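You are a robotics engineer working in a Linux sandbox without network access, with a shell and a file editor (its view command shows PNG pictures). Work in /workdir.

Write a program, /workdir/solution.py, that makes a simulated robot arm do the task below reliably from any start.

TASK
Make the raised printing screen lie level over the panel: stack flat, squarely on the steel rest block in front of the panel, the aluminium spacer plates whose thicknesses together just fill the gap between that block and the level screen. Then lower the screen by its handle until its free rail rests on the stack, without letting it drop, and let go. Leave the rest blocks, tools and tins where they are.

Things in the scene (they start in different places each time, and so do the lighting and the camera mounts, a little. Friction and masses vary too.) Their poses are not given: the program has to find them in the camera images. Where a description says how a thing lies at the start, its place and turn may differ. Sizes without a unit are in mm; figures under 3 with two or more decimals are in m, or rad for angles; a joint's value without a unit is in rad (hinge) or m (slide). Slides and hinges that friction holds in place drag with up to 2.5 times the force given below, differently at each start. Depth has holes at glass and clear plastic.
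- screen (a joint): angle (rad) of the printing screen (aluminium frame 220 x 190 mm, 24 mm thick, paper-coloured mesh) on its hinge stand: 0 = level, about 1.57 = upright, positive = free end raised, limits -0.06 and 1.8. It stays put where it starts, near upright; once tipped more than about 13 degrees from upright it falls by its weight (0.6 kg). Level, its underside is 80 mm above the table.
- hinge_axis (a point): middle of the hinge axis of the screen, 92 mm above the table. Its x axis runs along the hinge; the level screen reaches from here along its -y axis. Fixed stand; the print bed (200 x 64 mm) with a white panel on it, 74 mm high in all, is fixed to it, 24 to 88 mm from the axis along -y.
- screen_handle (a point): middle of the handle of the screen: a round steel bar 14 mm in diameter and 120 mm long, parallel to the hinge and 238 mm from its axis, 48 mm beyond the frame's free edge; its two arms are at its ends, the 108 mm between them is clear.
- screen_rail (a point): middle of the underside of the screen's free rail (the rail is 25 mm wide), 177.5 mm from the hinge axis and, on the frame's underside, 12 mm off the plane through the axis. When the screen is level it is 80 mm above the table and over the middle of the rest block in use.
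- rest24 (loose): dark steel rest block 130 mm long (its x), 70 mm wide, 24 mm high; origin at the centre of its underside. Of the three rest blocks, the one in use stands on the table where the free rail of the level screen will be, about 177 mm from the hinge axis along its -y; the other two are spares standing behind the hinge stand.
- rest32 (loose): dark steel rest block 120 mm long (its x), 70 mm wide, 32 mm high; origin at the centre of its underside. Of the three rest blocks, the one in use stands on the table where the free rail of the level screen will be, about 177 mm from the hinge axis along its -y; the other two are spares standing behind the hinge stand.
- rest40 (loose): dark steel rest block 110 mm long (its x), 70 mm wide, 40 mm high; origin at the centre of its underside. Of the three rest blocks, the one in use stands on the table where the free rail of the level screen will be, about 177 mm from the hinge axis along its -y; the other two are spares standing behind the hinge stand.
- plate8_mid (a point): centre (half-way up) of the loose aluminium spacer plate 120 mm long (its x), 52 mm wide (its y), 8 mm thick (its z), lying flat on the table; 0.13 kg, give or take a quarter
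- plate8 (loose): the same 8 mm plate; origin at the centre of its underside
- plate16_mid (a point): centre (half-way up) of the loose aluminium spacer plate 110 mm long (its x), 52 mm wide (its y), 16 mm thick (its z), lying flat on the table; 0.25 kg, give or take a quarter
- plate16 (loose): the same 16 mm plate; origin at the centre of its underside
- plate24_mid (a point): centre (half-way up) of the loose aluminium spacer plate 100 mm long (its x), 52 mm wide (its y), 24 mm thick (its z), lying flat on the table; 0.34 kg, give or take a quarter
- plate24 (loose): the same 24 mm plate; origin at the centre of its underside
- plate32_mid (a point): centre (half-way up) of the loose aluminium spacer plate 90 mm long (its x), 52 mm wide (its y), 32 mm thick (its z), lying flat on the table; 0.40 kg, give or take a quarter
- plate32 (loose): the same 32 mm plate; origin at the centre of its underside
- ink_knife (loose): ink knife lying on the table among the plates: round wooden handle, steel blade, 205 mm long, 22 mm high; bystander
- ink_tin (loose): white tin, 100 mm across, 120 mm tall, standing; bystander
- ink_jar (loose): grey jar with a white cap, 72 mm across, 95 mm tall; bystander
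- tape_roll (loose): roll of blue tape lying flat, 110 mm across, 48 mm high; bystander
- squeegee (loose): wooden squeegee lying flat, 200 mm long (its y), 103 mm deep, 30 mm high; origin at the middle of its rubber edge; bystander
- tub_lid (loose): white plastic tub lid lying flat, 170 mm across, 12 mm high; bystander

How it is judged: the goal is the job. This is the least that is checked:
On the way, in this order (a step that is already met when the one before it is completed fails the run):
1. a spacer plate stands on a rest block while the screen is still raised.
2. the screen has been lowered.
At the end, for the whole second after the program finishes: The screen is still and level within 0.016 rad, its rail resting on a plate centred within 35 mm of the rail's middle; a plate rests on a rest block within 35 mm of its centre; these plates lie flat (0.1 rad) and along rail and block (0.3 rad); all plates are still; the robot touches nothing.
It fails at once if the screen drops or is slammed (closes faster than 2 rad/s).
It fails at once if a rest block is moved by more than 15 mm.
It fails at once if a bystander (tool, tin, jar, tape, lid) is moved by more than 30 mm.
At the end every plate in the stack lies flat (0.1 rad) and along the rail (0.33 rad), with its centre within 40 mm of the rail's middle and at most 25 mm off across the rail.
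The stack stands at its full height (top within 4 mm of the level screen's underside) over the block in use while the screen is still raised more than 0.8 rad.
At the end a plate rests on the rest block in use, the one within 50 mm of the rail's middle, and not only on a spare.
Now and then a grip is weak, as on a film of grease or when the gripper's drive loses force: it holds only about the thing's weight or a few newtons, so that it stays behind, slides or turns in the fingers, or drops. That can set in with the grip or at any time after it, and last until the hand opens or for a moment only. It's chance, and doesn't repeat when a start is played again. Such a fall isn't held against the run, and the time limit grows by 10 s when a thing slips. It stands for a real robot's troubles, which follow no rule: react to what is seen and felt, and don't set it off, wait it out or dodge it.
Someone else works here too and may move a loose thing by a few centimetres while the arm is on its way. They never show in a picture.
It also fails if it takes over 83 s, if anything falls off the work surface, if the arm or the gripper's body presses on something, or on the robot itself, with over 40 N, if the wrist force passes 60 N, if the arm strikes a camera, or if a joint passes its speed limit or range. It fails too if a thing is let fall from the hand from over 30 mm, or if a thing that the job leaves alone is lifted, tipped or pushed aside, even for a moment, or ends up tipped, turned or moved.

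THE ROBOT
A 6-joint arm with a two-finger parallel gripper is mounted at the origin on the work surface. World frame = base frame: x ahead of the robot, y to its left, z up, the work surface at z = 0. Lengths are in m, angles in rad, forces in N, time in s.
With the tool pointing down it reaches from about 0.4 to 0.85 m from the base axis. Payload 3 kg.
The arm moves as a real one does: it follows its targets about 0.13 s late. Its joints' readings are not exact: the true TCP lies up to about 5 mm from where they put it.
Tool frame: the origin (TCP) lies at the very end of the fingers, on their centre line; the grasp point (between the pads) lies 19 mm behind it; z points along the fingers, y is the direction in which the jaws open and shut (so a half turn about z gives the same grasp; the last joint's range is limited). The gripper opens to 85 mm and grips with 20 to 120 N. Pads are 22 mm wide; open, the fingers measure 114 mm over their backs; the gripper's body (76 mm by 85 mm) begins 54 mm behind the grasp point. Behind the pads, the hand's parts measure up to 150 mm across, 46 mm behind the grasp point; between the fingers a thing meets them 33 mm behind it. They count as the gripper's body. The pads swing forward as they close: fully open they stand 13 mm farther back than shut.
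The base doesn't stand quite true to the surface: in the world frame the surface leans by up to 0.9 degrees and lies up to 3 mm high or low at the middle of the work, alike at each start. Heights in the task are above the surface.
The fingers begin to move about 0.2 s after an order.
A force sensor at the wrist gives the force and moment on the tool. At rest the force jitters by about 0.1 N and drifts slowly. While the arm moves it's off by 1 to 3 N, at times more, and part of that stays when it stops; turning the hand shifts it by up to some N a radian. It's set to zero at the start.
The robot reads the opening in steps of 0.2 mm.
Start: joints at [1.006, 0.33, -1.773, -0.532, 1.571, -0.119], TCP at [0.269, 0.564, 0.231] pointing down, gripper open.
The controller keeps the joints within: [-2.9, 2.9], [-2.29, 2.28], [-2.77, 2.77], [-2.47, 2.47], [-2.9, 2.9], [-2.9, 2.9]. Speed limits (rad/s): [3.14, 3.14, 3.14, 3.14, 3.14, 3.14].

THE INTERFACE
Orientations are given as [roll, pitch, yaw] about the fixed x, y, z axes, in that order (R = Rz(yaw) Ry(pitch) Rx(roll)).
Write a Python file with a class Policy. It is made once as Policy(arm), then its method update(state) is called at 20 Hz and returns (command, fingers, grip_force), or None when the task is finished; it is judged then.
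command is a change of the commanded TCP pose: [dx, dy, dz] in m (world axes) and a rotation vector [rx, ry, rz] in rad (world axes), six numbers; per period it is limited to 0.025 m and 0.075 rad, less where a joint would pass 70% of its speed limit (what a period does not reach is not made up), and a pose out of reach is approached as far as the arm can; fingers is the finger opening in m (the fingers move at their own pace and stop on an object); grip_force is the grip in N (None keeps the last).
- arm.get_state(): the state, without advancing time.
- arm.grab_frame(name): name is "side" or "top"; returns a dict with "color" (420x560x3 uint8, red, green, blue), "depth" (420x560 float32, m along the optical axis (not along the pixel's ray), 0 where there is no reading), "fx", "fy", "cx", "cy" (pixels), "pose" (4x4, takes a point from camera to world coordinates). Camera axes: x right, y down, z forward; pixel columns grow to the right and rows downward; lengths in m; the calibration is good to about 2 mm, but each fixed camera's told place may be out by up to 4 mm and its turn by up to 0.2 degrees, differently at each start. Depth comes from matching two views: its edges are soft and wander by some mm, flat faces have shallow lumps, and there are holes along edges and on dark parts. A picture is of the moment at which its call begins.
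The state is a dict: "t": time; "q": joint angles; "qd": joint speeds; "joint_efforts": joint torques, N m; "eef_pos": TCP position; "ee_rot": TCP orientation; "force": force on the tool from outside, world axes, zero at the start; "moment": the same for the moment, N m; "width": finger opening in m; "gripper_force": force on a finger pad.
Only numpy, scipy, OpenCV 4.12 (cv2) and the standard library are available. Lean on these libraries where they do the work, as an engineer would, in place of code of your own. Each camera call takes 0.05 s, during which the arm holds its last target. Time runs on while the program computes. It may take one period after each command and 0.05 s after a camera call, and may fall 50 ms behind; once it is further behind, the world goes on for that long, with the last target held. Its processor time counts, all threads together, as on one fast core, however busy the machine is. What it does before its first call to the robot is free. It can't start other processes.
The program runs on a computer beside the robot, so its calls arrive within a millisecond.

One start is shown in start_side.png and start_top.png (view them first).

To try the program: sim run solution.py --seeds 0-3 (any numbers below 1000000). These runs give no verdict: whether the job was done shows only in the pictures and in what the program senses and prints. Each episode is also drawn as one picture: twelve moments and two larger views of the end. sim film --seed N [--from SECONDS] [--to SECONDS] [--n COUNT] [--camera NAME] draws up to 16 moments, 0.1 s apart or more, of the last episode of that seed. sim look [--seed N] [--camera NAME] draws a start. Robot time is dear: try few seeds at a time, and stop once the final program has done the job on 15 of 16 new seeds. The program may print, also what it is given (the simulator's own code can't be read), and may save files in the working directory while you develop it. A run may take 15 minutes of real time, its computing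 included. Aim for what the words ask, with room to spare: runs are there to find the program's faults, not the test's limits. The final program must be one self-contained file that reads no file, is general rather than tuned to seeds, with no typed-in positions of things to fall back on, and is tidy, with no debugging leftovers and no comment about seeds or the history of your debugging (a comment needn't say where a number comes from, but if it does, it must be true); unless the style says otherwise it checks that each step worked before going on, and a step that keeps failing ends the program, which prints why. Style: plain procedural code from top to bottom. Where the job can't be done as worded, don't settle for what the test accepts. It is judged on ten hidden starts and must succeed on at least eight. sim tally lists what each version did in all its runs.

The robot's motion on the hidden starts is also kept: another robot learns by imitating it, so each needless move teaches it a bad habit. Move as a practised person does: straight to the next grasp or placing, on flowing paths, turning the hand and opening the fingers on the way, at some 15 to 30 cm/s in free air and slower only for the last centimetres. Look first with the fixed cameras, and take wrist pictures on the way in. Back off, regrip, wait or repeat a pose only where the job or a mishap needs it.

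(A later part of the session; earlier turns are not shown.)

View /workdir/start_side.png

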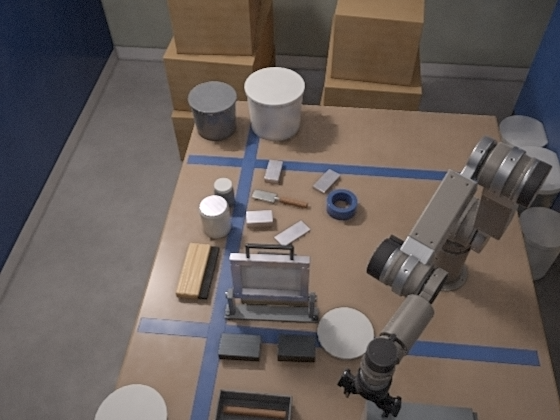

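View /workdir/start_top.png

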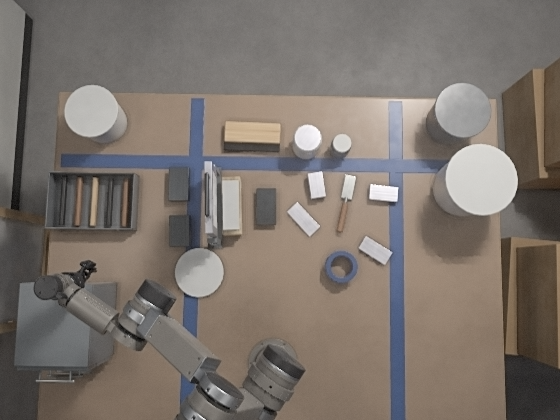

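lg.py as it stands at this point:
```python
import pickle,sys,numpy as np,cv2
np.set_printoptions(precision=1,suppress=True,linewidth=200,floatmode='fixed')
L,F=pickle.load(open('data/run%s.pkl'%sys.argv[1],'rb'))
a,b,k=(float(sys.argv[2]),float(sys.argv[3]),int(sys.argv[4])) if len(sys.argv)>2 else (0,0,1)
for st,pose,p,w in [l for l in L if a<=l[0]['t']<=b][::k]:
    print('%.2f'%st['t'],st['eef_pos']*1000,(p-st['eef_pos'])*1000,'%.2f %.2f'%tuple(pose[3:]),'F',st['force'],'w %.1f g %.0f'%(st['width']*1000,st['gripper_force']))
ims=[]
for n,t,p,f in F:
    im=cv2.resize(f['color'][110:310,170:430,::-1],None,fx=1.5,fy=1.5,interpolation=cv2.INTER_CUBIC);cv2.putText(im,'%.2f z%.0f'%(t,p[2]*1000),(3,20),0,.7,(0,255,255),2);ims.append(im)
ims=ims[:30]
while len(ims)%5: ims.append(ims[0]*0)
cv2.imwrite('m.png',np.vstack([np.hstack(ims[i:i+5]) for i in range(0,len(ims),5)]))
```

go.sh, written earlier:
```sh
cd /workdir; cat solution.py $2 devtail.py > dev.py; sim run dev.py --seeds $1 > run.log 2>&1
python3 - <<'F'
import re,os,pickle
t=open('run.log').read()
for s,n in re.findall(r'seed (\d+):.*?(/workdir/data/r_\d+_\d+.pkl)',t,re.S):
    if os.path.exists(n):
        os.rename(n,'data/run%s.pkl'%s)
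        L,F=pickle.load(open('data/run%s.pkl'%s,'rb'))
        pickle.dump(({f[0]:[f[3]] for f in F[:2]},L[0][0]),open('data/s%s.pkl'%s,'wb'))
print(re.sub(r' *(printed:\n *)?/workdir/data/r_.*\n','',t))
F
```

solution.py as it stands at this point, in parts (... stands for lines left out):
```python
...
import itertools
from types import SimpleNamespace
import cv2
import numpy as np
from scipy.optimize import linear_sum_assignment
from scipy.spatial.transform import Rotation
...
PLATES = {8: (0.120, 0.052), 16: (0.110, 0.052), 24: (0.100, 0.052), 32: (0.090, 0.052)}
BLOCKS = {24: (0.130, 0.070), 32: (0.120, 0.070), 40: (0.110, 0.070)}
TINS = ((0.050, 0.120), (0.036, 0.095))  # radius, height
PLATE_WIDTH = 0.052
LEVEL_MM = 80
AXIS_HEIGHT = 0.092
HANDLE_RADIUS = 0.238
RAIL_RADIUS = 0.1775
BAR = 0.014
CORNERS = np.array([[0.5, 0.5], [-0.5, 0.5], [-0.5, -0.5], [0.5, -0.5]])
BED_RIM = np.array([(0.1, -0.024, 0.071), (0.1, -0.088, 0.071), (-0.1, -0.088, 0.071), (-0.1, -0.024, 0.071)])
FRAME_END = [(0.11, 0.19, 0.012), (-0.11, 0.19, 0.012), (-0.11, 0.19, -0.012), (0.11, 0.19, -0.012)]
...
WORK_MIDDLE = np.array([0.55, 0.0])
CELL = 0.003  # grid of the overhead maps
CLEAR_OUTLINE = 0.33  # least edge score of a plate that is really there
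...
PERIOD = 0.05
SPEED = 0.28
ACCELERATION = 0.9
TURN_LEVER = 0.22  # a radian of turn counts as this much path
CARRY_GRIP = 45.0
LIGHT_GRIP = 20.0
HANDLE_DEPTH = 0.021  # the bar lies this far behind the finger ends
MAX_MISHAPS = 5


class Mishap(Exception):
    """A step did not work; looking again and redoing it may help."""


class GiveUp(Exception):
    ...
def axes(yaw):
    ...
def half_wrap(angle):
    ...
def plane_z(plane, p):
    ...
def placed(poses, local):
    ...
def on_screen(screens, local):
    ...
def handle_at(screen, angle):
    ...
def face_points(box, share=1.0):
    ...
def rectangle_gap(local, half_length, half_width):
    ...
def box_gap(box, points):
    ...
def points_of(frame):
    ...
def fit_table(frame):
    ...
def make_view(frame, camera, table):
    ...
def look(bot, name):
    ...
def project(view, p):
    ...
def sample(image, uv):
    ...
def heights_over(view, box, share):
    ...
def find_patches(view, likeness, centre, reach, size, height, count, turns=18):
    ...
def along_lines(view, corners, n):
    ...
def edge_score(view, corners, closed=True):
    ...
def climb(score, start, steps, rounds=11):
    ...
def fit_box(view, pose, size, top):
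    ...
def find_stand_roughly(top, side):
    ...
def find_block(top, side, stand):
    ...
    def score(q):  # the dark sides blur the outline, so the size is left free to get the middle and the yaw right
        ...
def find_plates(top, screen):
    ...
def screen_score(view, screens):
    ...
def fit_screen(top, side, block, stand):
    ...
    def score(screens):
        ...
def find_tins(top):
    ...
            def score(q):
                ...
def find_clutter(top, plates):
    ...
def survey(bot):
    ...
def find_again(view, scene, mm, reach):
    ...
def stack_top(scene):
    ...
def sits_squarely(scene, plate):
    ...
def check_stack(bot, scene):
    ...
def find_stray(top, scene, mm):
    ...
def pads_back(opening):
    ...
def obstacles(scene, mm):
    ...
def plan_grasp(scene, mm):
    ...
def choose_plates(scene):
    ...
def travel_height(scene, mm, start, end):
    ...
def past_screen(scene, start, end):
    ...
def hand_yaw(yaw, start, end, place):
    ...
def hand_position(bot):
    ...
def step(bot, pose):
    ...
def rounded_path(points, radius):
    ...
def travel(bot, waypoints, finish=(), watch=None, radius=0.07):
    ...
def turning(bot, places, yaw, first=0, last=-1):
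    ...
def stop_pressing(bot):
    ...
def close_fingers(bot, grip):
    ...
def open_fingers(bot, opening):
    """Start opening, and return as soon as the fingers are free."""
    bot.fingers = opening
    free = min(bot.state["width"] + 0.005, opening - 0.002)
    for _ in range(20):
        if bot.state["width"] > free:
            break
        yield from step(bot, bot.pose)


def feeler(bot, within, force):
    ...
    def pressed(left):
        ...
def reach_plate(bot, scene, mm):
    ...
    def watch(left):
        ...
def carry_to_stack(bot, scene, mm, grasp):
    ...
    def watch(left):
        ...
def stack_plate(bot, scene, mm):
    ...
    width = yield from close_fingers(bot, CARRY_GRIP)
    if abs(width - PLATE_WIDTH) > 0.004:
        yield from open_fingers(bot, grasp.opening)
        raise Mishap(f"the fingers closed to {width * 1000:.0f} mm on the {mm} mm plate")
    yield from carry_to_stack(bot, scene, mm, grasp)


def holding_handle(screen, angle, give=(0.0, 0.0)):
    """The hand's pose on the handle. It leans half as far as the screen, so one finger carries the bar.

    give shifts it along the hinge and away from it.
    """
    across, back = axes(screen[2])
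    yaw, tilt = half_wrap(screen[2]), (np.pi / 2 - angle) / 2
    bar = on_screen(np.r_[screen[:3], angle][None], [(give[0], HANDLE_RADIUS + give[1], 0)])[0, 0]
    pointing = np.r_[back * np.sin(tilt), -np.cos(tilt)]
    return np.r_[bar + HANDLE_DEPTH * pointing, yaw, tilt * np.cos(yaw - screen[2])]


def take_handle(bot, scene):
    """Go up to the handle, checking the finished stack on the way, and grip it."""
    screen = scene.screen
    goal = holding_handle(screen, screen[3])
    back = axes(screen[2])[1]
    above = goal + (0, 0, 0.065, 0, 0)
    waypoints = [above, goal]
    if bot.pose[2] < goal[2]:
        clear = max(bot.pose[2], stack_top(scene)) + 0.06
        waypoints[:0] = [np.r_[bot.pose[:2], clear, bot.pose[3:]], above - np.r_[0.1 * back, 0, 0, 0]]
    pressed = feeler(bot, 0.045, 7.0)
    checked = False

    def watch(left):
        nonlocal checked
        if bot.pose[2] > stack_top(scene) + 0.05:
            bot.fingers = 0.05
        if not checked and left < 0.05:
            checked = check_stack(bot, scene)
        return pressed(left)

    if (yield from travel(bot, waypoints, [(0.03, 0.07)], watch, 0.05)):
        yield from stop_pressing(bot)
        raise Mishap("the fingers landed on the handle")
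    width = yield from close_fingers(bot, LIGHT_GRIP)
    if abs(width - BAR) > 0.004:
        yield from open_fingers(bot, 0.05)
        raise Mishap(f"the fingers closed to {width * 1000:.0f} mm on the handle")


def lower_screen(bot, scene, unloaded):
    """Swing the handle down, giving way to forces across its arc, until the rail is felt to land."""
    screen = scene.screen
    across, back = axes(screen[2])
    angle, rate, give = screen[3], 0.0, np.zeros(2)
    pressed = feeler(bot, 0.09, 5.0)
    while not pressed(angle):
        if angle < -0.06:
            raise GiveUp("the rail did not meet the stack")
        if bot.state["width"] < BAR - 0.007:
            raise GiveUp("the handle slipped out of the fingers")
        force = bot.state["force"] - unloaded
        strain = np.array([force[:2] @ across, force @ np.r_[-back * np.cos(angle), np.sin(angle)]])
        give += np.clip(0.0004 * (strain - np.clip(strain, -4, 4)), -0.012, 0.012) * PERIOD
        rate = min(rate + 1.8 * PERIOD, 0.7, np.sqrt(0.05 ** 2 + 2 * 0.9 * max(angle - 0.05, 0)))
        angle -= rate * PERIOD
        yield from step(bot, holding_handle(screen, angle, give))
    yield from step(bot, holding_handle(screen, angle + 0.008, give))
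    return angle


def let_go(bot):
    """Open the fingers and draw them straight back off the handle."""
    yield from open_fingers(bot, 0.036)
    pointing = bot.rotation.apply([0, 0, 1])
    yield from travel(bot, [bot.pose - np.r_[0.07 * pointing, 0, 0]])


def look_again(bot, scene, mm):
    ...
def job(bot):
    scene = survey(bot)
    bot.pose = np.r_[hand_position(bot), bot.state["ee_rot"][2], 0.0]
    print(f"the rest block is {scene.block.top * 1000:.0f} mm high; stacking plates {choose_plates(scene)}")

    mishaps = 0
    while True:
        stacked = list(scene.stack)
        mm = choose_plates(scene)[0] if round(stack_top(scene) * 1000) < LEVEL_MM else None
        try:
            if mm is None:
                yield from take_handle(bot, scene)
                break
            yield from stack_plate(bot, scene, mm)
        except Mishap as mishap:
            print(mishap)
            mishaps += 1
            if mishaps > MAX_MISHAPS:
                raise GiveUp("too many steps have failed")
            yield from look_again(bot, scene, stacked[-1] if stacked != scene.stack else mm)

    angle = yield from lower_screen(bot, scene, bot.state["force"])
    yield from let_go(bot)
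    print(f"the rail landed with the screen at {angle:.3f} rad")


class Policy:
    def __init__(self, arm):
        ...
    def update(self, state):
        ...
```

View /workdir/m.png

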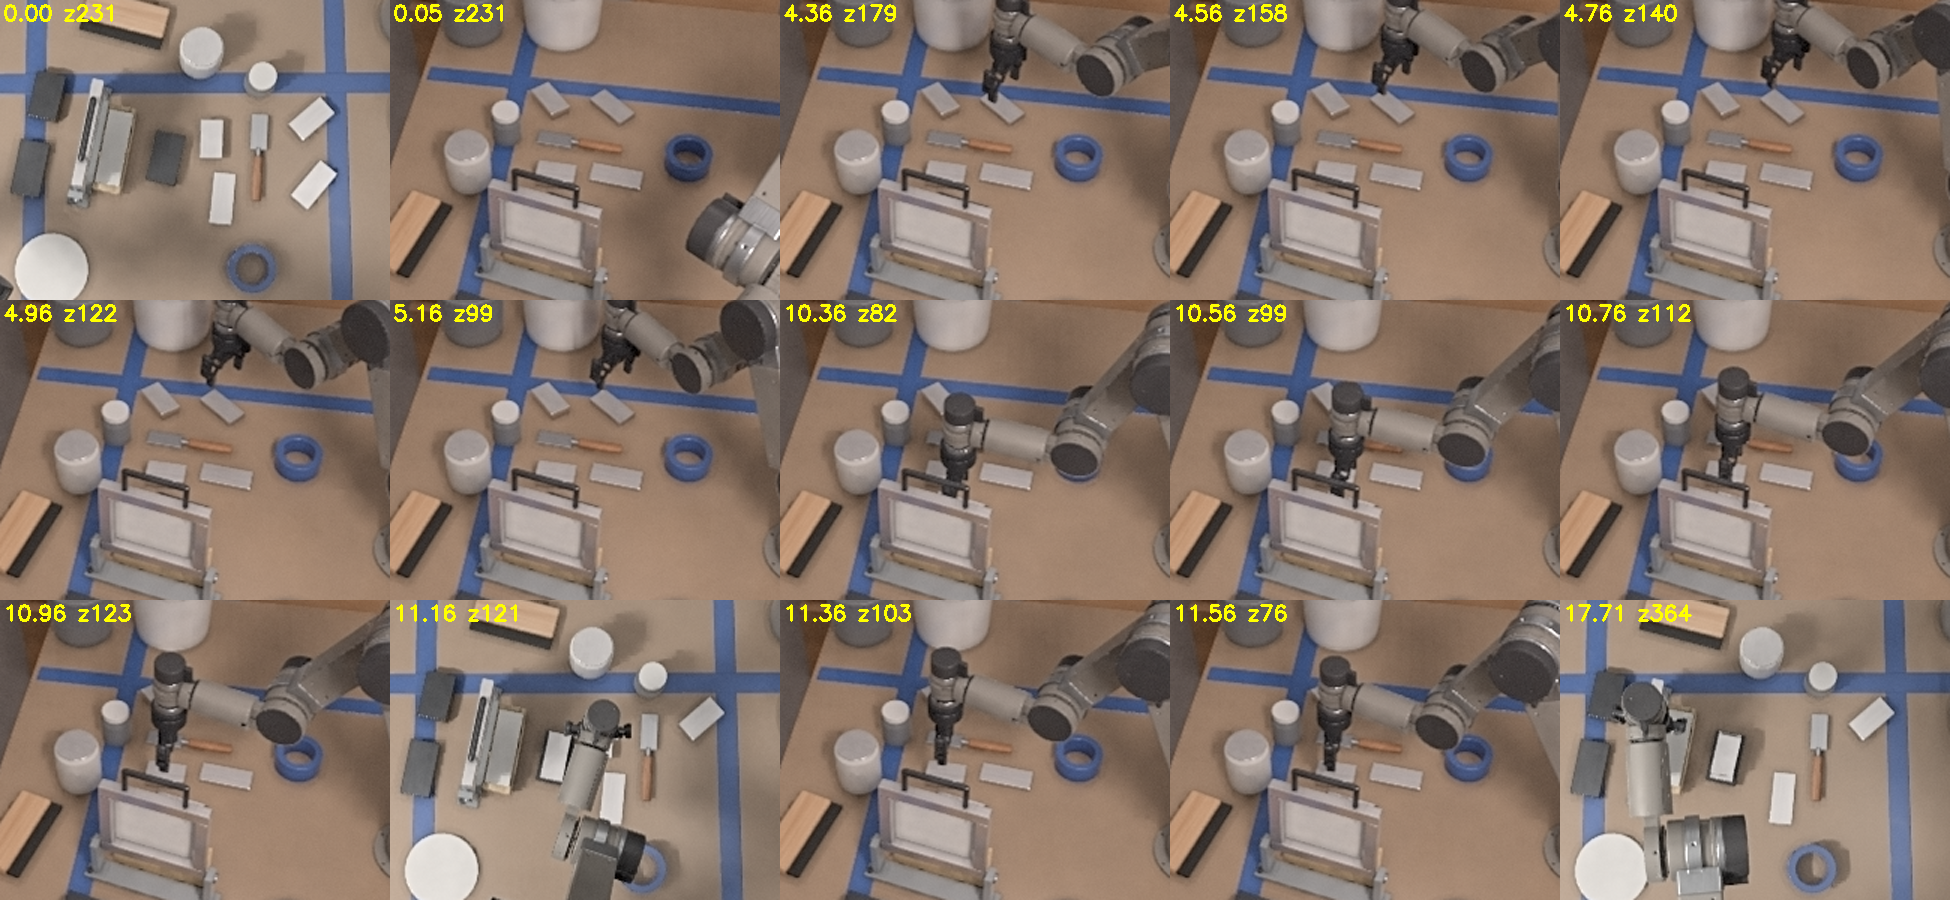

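```bash
cd /workdir; python3 - <<'E'
s=open('solution.py').read()
a=s.index("def holding_handle");b=s.index("def take_handle")
s=s[:a]+'''def holding_handle(screen, angle, give=0.0):
    """The hand's pose on the handle, give farther from the hinge.

    The hand leans over with the screen, so that the bar lies on a finger and does not hang by friction.
    """
    yaw, tilt = half_wrap(screen[2]), HAND_LEAN * (np.pi / 2 - angle)
    bar = on_screen(np.r_[screen[:3], angle][None], [(0, HANDLE_RADIUS + give, 0)])[0, 0]
    pointing = np.r_[axes(screen[2])[1] * np.sin(tilt), -np.cos(tilt)]
    return np.r_[bar + HANDLE_DEPTH * pointing, yaw, tilt * np.cos(yaw - screen[2])]


'''+s[b:]
s=s.replace('''mm on the handle")
''','''mm on the handle")
    # The arm is stiff and its arc is not quite the hinge's: a clamped bar would strain both.
    yield from open_fingers(bot, width + BAR_PLAY)
''')
a=s.index("def lower_screen");b=s.index("def let_go")
s=s[:a]+'''def lower_screen(bot, scene):
    """Swing the handle down, giving way to forces along the screen, until the rail is felt to land."""
    screen = scene.screen
    back = axes(screen[2])[1]
    unloaded = bot.state["force"]
    angle, rate, give = screen[3], 0.0, 0.0
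    pressed = feeler(bot, 0.07, 5.0)
    while not pressed(angle):
        if angle < -0.06:
            raise GiveUp("the rail did not meet the stack")
        strain = (bot.state["force"] - unloaded) @ np.r_[-back * np.cos(angle), np.sin(angle)]
        give += np.clip(0.0004 * (strain - np.clip(strain, -5, 5)), -0.012, 0.012) * PERIOD
        rate = min(rate + 1.8 * PERIOD, 0.7, np.sqrt(0.03 ** 2 + 2 * 0.9 * max(angle - 0.02, 0)))
        angle -= rate * PERIOD
        yield from step(bot, holding_handle(screen, angle, give))
    yield from step(bot, holding_handle(screen, angle + 0.008, give))
    return angle


'''+s[b:]
s=s.replace('lower_screen(bot, scene, bot.state["force"])','lower_screen(bot, scene)')
s=s.replace("MAX_MISHAPS = 5","BAR_PLAY = 0.0025  # the fingers ease off the bar by this much for the swing\nHAND_LEAN = 0.62  # the share of the screen's swing by which the hand leans\nMAX_MISHAPS = 5")
s=s.replace("opening - 0.002)","opening - 0.001)")
open('solution.py','w').write(s)
E
bash go.sh 1-4; python3 lg.py 1 19 30 2 | tail -60
```

```text
seed 1: ran (26.64 s, 0.29 s of it while the program computed)
  peaks (forces smoothed over 0.04 s; joint_speed as a share of its limit): {'wrist_N': 17.03, 'joint_speed': 0.3}
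    [0.00] the rest block is 24 mm high; stacking plates [24, 32]
    [25.34] the rail landed with the screen at -0.022 rad
seed 2: ran (29.43 s, 0.33 s of it while the program computed)
  peaks (forces smoothed over 0.04 s; joint_speed as a share of its limit): {'wrist_N': 9.73, 'joint_speed': 0.34}; upsets: ['plate8 was moved 19 mm at 4.1 s']
    [0.00] the rest block is 40 mm high; stacking plates [16, 24]
    [8.08] the 16 mm plate came down +17 mm from the height expected
    [28.13] the rail landed with the screen at -0.024 rad
seed 3: ran (25.93 s, 0.33 s of it while the program computed)
  peaks (forces smoothed over 0.04 s; joint_speed as a share of its limit): {'wrist_N': 15.43, 'joint_speed': 0.33}; upsets: ['plate8 was moved 25 mm at 3.7 s']
    [0.00] the rest block is 24 mm high; stacking plates [24, 32]
    [10.58] the 32 mm plate has been moved: following it
    [10.78] the 32 mm plate has been moved: following it
    [24.63] the rail landed with the screen at -0.003 rad
seed 4: ran (35.76 s, 0.41 s of it while the program computed)
  peaks (forces smoothed over 0.04 s; joint_speed as a share of its limit): {'wrist_N': 10.67, 'joint_speed': 0.41}
    [0.00] the rest block is 24 mm high; stacking plates [24, 32]
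    [6.25] the 24 mm plate slipped out of the fingers
    [34.46] the rail landed with the screen at -0.016 rad
seed 1 drawn, picture: /workdir/pics/film_26_1.png
seed 2 drawn, picture: /workdir/pics/film_26_2.png
seed 3 drawn, picture: /workdir/pics/film_26_3.png
seed 4 drawn, picture: /workdir/pics/film_26_4.png
4 run

19.44 [518.2 158.7 322.4] [ -0.2  -0.5 -13.3] 0.17 -0.01 F [-2.1 -0.4  0.1] w 50.0 g 0
19.54 [518.2 158.7 315.1] [-0.1 -0.5 -7.5] 0.17 -0.01 F [-2.4 -1.1 -0.2] w 50.0 g 0
19.64 [518.1 158.4 310.1] [-0.0 -0.3 -2.4] 0.17 -0.01 F [-2.7 -0.9  0.0] w 50.0 g 0
19.74 [518.1 158.4 308.7] [-0.1 -0.2 -1.0] 0.17 -0.01 F [-2.6 -0.5  0.2] w 50.0 g 0
19.84 [518.2 158.4 308.4] [-0.1 -0.3 -0.8] 0.17 -0.01 F [-2.4 -0.5  0.0] w 44.1 g 0
19.94 [518.2 158.4 308.3] [-0.1 -0.3 -0.6] 0.17 -0.01 F [-2.4 -0.3 -0.1] w 29.2 g 0
20.04 [518.2 158.3 308.3] [-0.2 -0.1 -0.7] 0.17 -0.01 F [-2.6 -1.8  0.8] w 14.1 g 0
20.14 [518.3 158.2 308.4] [-0.2 -0.1 -0.7] 0.17 -0.01 F [-6.2 -1.2  4.1] w 13.2 g 25
20.24 [518.3 158.2 308.4] [-0.2 -0.1 -0.7] 0.17 -0.01 F [-6.1 -1.2  3.9] w 13.2 g 25
20.34 [518.3 158.2 308.4] [-0.2 -0.1 -0.7] 0.17 -0.01 F [-6.0 -0.9  4.1] w 13.2 g 25
20.44 [518.3 158.2 308.3] [ 0.3 -3.1 -0.6] 0.17 0.00 F [-2.3 -0.3 -0.0] w 15.7 g 0
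20.54 [518.2 158.2 308.2] [  1.6 -10.0  -0.6] 0.17 0.02 F [-2.5  0.4  1.0] w 15.7 g 0
20.64 [518.4 155.8 306.7] [  3.3 -18.6   0.3] 0.17 0.05 F [-3.4  2.3  1.6] w 15.7 g 1
20.74 [520.3 147.5 304.9] [  3.9 -24.9   0.4] 0.17 0.09 F [-3.3  1.6  1.1] w 15.7 g 1
20.84 [523.1 135.1 304.3] [  3.7 -27.8  -1.8] 0.17 0.14 F [-4.0  0.9  0.5] w 15.7 g 1
20.94 [526.6 120.7 303.2] [  2.8 -28.3  -4.6] 0.17 0.18 F [-3.6  0.6 -0.9] w 15.7 g 1
21.04 [529.1 105.6 301.3] [  2.8 -27.9  -7.8] 0.17 0.22 F [-2.3  0.7 -1.0] w 15.7 g 1
21.14 [531.7  90.6 299.8] [  2.7 -27.2 -12.4] 0.17 0.27 F [-2.5  0.9 -1.4] w 15.7 g 1
21.24 [533.8  75.9 294.7] [  2.9 -26.4 -14.3] 0.17 0.31 F [-2.2 -0.5  0.2] w 15.7 g 0
21.34 [535.2  61.8 286.7] [  3.9 -25.5 -14.5] 0.17 0.35 F [-1.9 -0.1  0.2] w 15.7 g 0
21.44 [535.9  48.4 277.1] [  5.3 -24.7 -13.9] 0.17 0.40 F [-2.2 -1.0 -0.5] w 15.7 g 0
21.54 [538.0  35.3 268.6] [  5.2 -23.6 -15.4] 0.17 0.44 F [-2.6 -0.5 -0.5] w 15.7 g 0
21.64 [540.2  22.9 259.4] [  5.1 -22.5 -16.9] 0.17 0.48 F [-1.6 -0.7 -0.4] w 15.7 g 0
21.74 [542.2  11.1 249.3] [  4.8 -21.1 -18.5] 0.17 0.53 F [-2.5 -1.7 -0.3] w 15.7 g 0
21.84 [544.1   0.1 238.4] [  4.6 -19.7 -19.9] 0.17 0.57 F [-2.1 -1.3 -0.6] w 15.7 g 0
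21.94 [545.9 -10.1 226.7] [  4.3 -18.3 -21.2] 0.17 0.61 F [-1.9 -1.1 -1.6] w 15.7 g 0
22.04 [547.5 -19.5 214.2] [  4.1 -16.7 -22.4] 0.17 0.66 F [-1.6 -1.9 -1.9] w 15.7 g 0
22.14 [549.0 -28.0 201.2] [  3.7 -14.9 -23.5] 0.17 0.70 F [-1.3 -1.1 -2.1] w 15.7 g 0
22.24 [550.3 -35.7 187.6] [  3.4 -13.1 -24.5] 0.17 0.74 F [-0.9 -1.2 -1.9] w 15.7 g 0
22.34 [551.4 -42.3 173.4] [  3.1 -11.2 -25.4] 0.17 0.79 F [-1.9 -2.3 -1.3] w 15.7 g 0
22.44 [552.4 -47.9 158.7] [  2.7  -9.2 -25.7] 0.17 0.83 F [-0.6 -2.6 -1.6] w 15.7 g 1
22.54 [553.2 -52.4 143.8] [  2.4  -7.0 -24.0] 0.17 0.87 F [-1.2 -2.7 -2.5] w 15.7 g 1
22.64 [553.7 -55.7 129.5] [  2.1  -5.0 -21.0] 0.17 0.90 F [-1.6 -4.1 -2.1] w 15.7 g 1
22.74 [554.0 -57.7 116.7] [  1.9  -3.6 -17.5] 0.17 0.92 F [-0.8 -3.7 -3.3] w 15.7 g 1
22.84 [554.1 -58.9 106.0] [  1.8  -2.7 -13.7] 0.17 0.94 F [-0.7 -2.4 -3.1] w 15.7 g 1
22.94 [554.3 -59.6  97.5] [  1.6  -2.1 -10.0] 0.17 0.96 F [-2.5 -0.7 -3.4] w 15.7 g 0
23.04 [554.9 -60.3  91.3] [ 1.0 -1.3 -6.3] 0.17 0.96 F [-2.6 -1.1 -4.4] w 15.7 g 0
23.14 [555.4 -60.8  87.3] [ 0.6 -0.8 -3.0] 0.17 0.96 F [-2.6 -1.0 -4.3] w 15.7 g 1
23.24 [555.6 -61.1  85.5] [ 0.3 -0.5 -1.8] 0.17 0.97 F [-2.6 -1.2 -4.0] w 15.7 g 1
23.34 [555.8 -61.2  84.7] [ 0.1 -0.4 -1.7] 0.17 0.97 F [-3.1 -1.1 -3.9] w 15.7 g 1
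23.44 [555.9 -61.3  84.0] [-0.0 -0.3 -1.7] 0.17 0.97 F [-2.7 -1.2 -4.2] w 15.7 g 1
23.54 [556.0 -61.3  83.4] [-0.0 -0.2 -1.7] 0.17 0.97 F [-2.7 -0.9 -3.9] w 15.7 g 1
23.64 [556.0 -61.3  82.7] [-0.1 -0.2 -1.8] 0.17 0.97 F [-2.9 -1.0 -3.9] w 15.7 g 1
23.74 [556.0 -61.3  82.0] [-0.1 -0.2 -1.8] 0.17 0.98 F [-2.8 -1.1 -4.1] w 15.7 g 1
23.84 [556.0 -61.3  81.4] [-0.1 -0.2 -1.8] 0.17 0.98 F [-2.8 -1.2 -4.0] w 15.7 g 1
23.94 [556.0 -61.3  80.7] [-0.1 -0.2 -1.7] 0.17 0.98 F [-2.3 -0.9 -4.1] w 15.7 g 1
24.04 [556.0 -61.2  80.0] [-0.1 -0.2 -1.7] 0.17 0.98 F [-2.7 -0.7 -4.0] w 15.7 g 1
24.14 [556.1 -61.2  79.4] [-0.2 -0.2 -1.8] 0.17 0.98 F [-2.3 -0.6 -2.8] w 15.7 g 0
24.24 [556.2 -61.2  78.8] [-0.3 -0.1 -1.9] 0.17 0.98 F [-2.3 -1.1 -2.6] w 15.7 g 0
24.34 [556.1 -61.2  78.0] [-0.2 -0.2 -1.8] 0.17 0.99 F [-2.1 -1.3 -2.6] w 15.7 g 0
24.44 [556.2 -61.2  77.5] [-0.3 -0.2  0.2] 0.17 0.98 F [-7.5 -0.9  7.1] w 15.7 g 4
24.54 [556.2 -61.2  77.4] [-0.3 -0.2  0.2] 0.17 0.98 F [-10.4  -0.6  12.1] w 15.7 g 7
24.64 [556.2 -61.1  77.5] [-0.3 -0.2  0.2] 0.17 0.98 F [-10.4  -0.6  11.9] w 15.7 g 7
24.74 [556.2 -61.2  77.4] [-0.2 -1.2  0.9] 0.17 0.98 F [-1.8 -1.2 -1.9] w 21.6 g 0
24.84 [556.2 -61.2  77.4] [ 1.1 -8.5  6.0] 0.17 0.98 F [-2.4 -1.0 -2.4] w 35.3 g 0
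24.94 [556.9 -63.4  79.4] [  3.0 -20.9  14.3] 0.17 0.98 F [-2.1  0.1 -3.6] w 35.9 g 0
25.04 [558.7 -72.9  86.4] [  4.5 -29.7  20.1] 0.17 0.98 F [-2.5 -0.2 -3.2] w 35.9 g 0
25.14 [562.3 -88.7  99.0] [  2.9 -25.5  15.5] 0.17 0.98 F [-1.2 -1.0 -1.7] w 35.9 g 0
25.24 [ 565.1 -104.1  110.1] [  0.8 -14.1   7.3] 0.17 0.98 F [-2.2 -2.1 -1.9] w 35.9 g 0
25.34 [ 566.6 -113.6  116.8] [-0.7 -4.8  0.7] 0.17 0.98 F [-2.1 -1.6 -2.3] w 35.9 g 0
```

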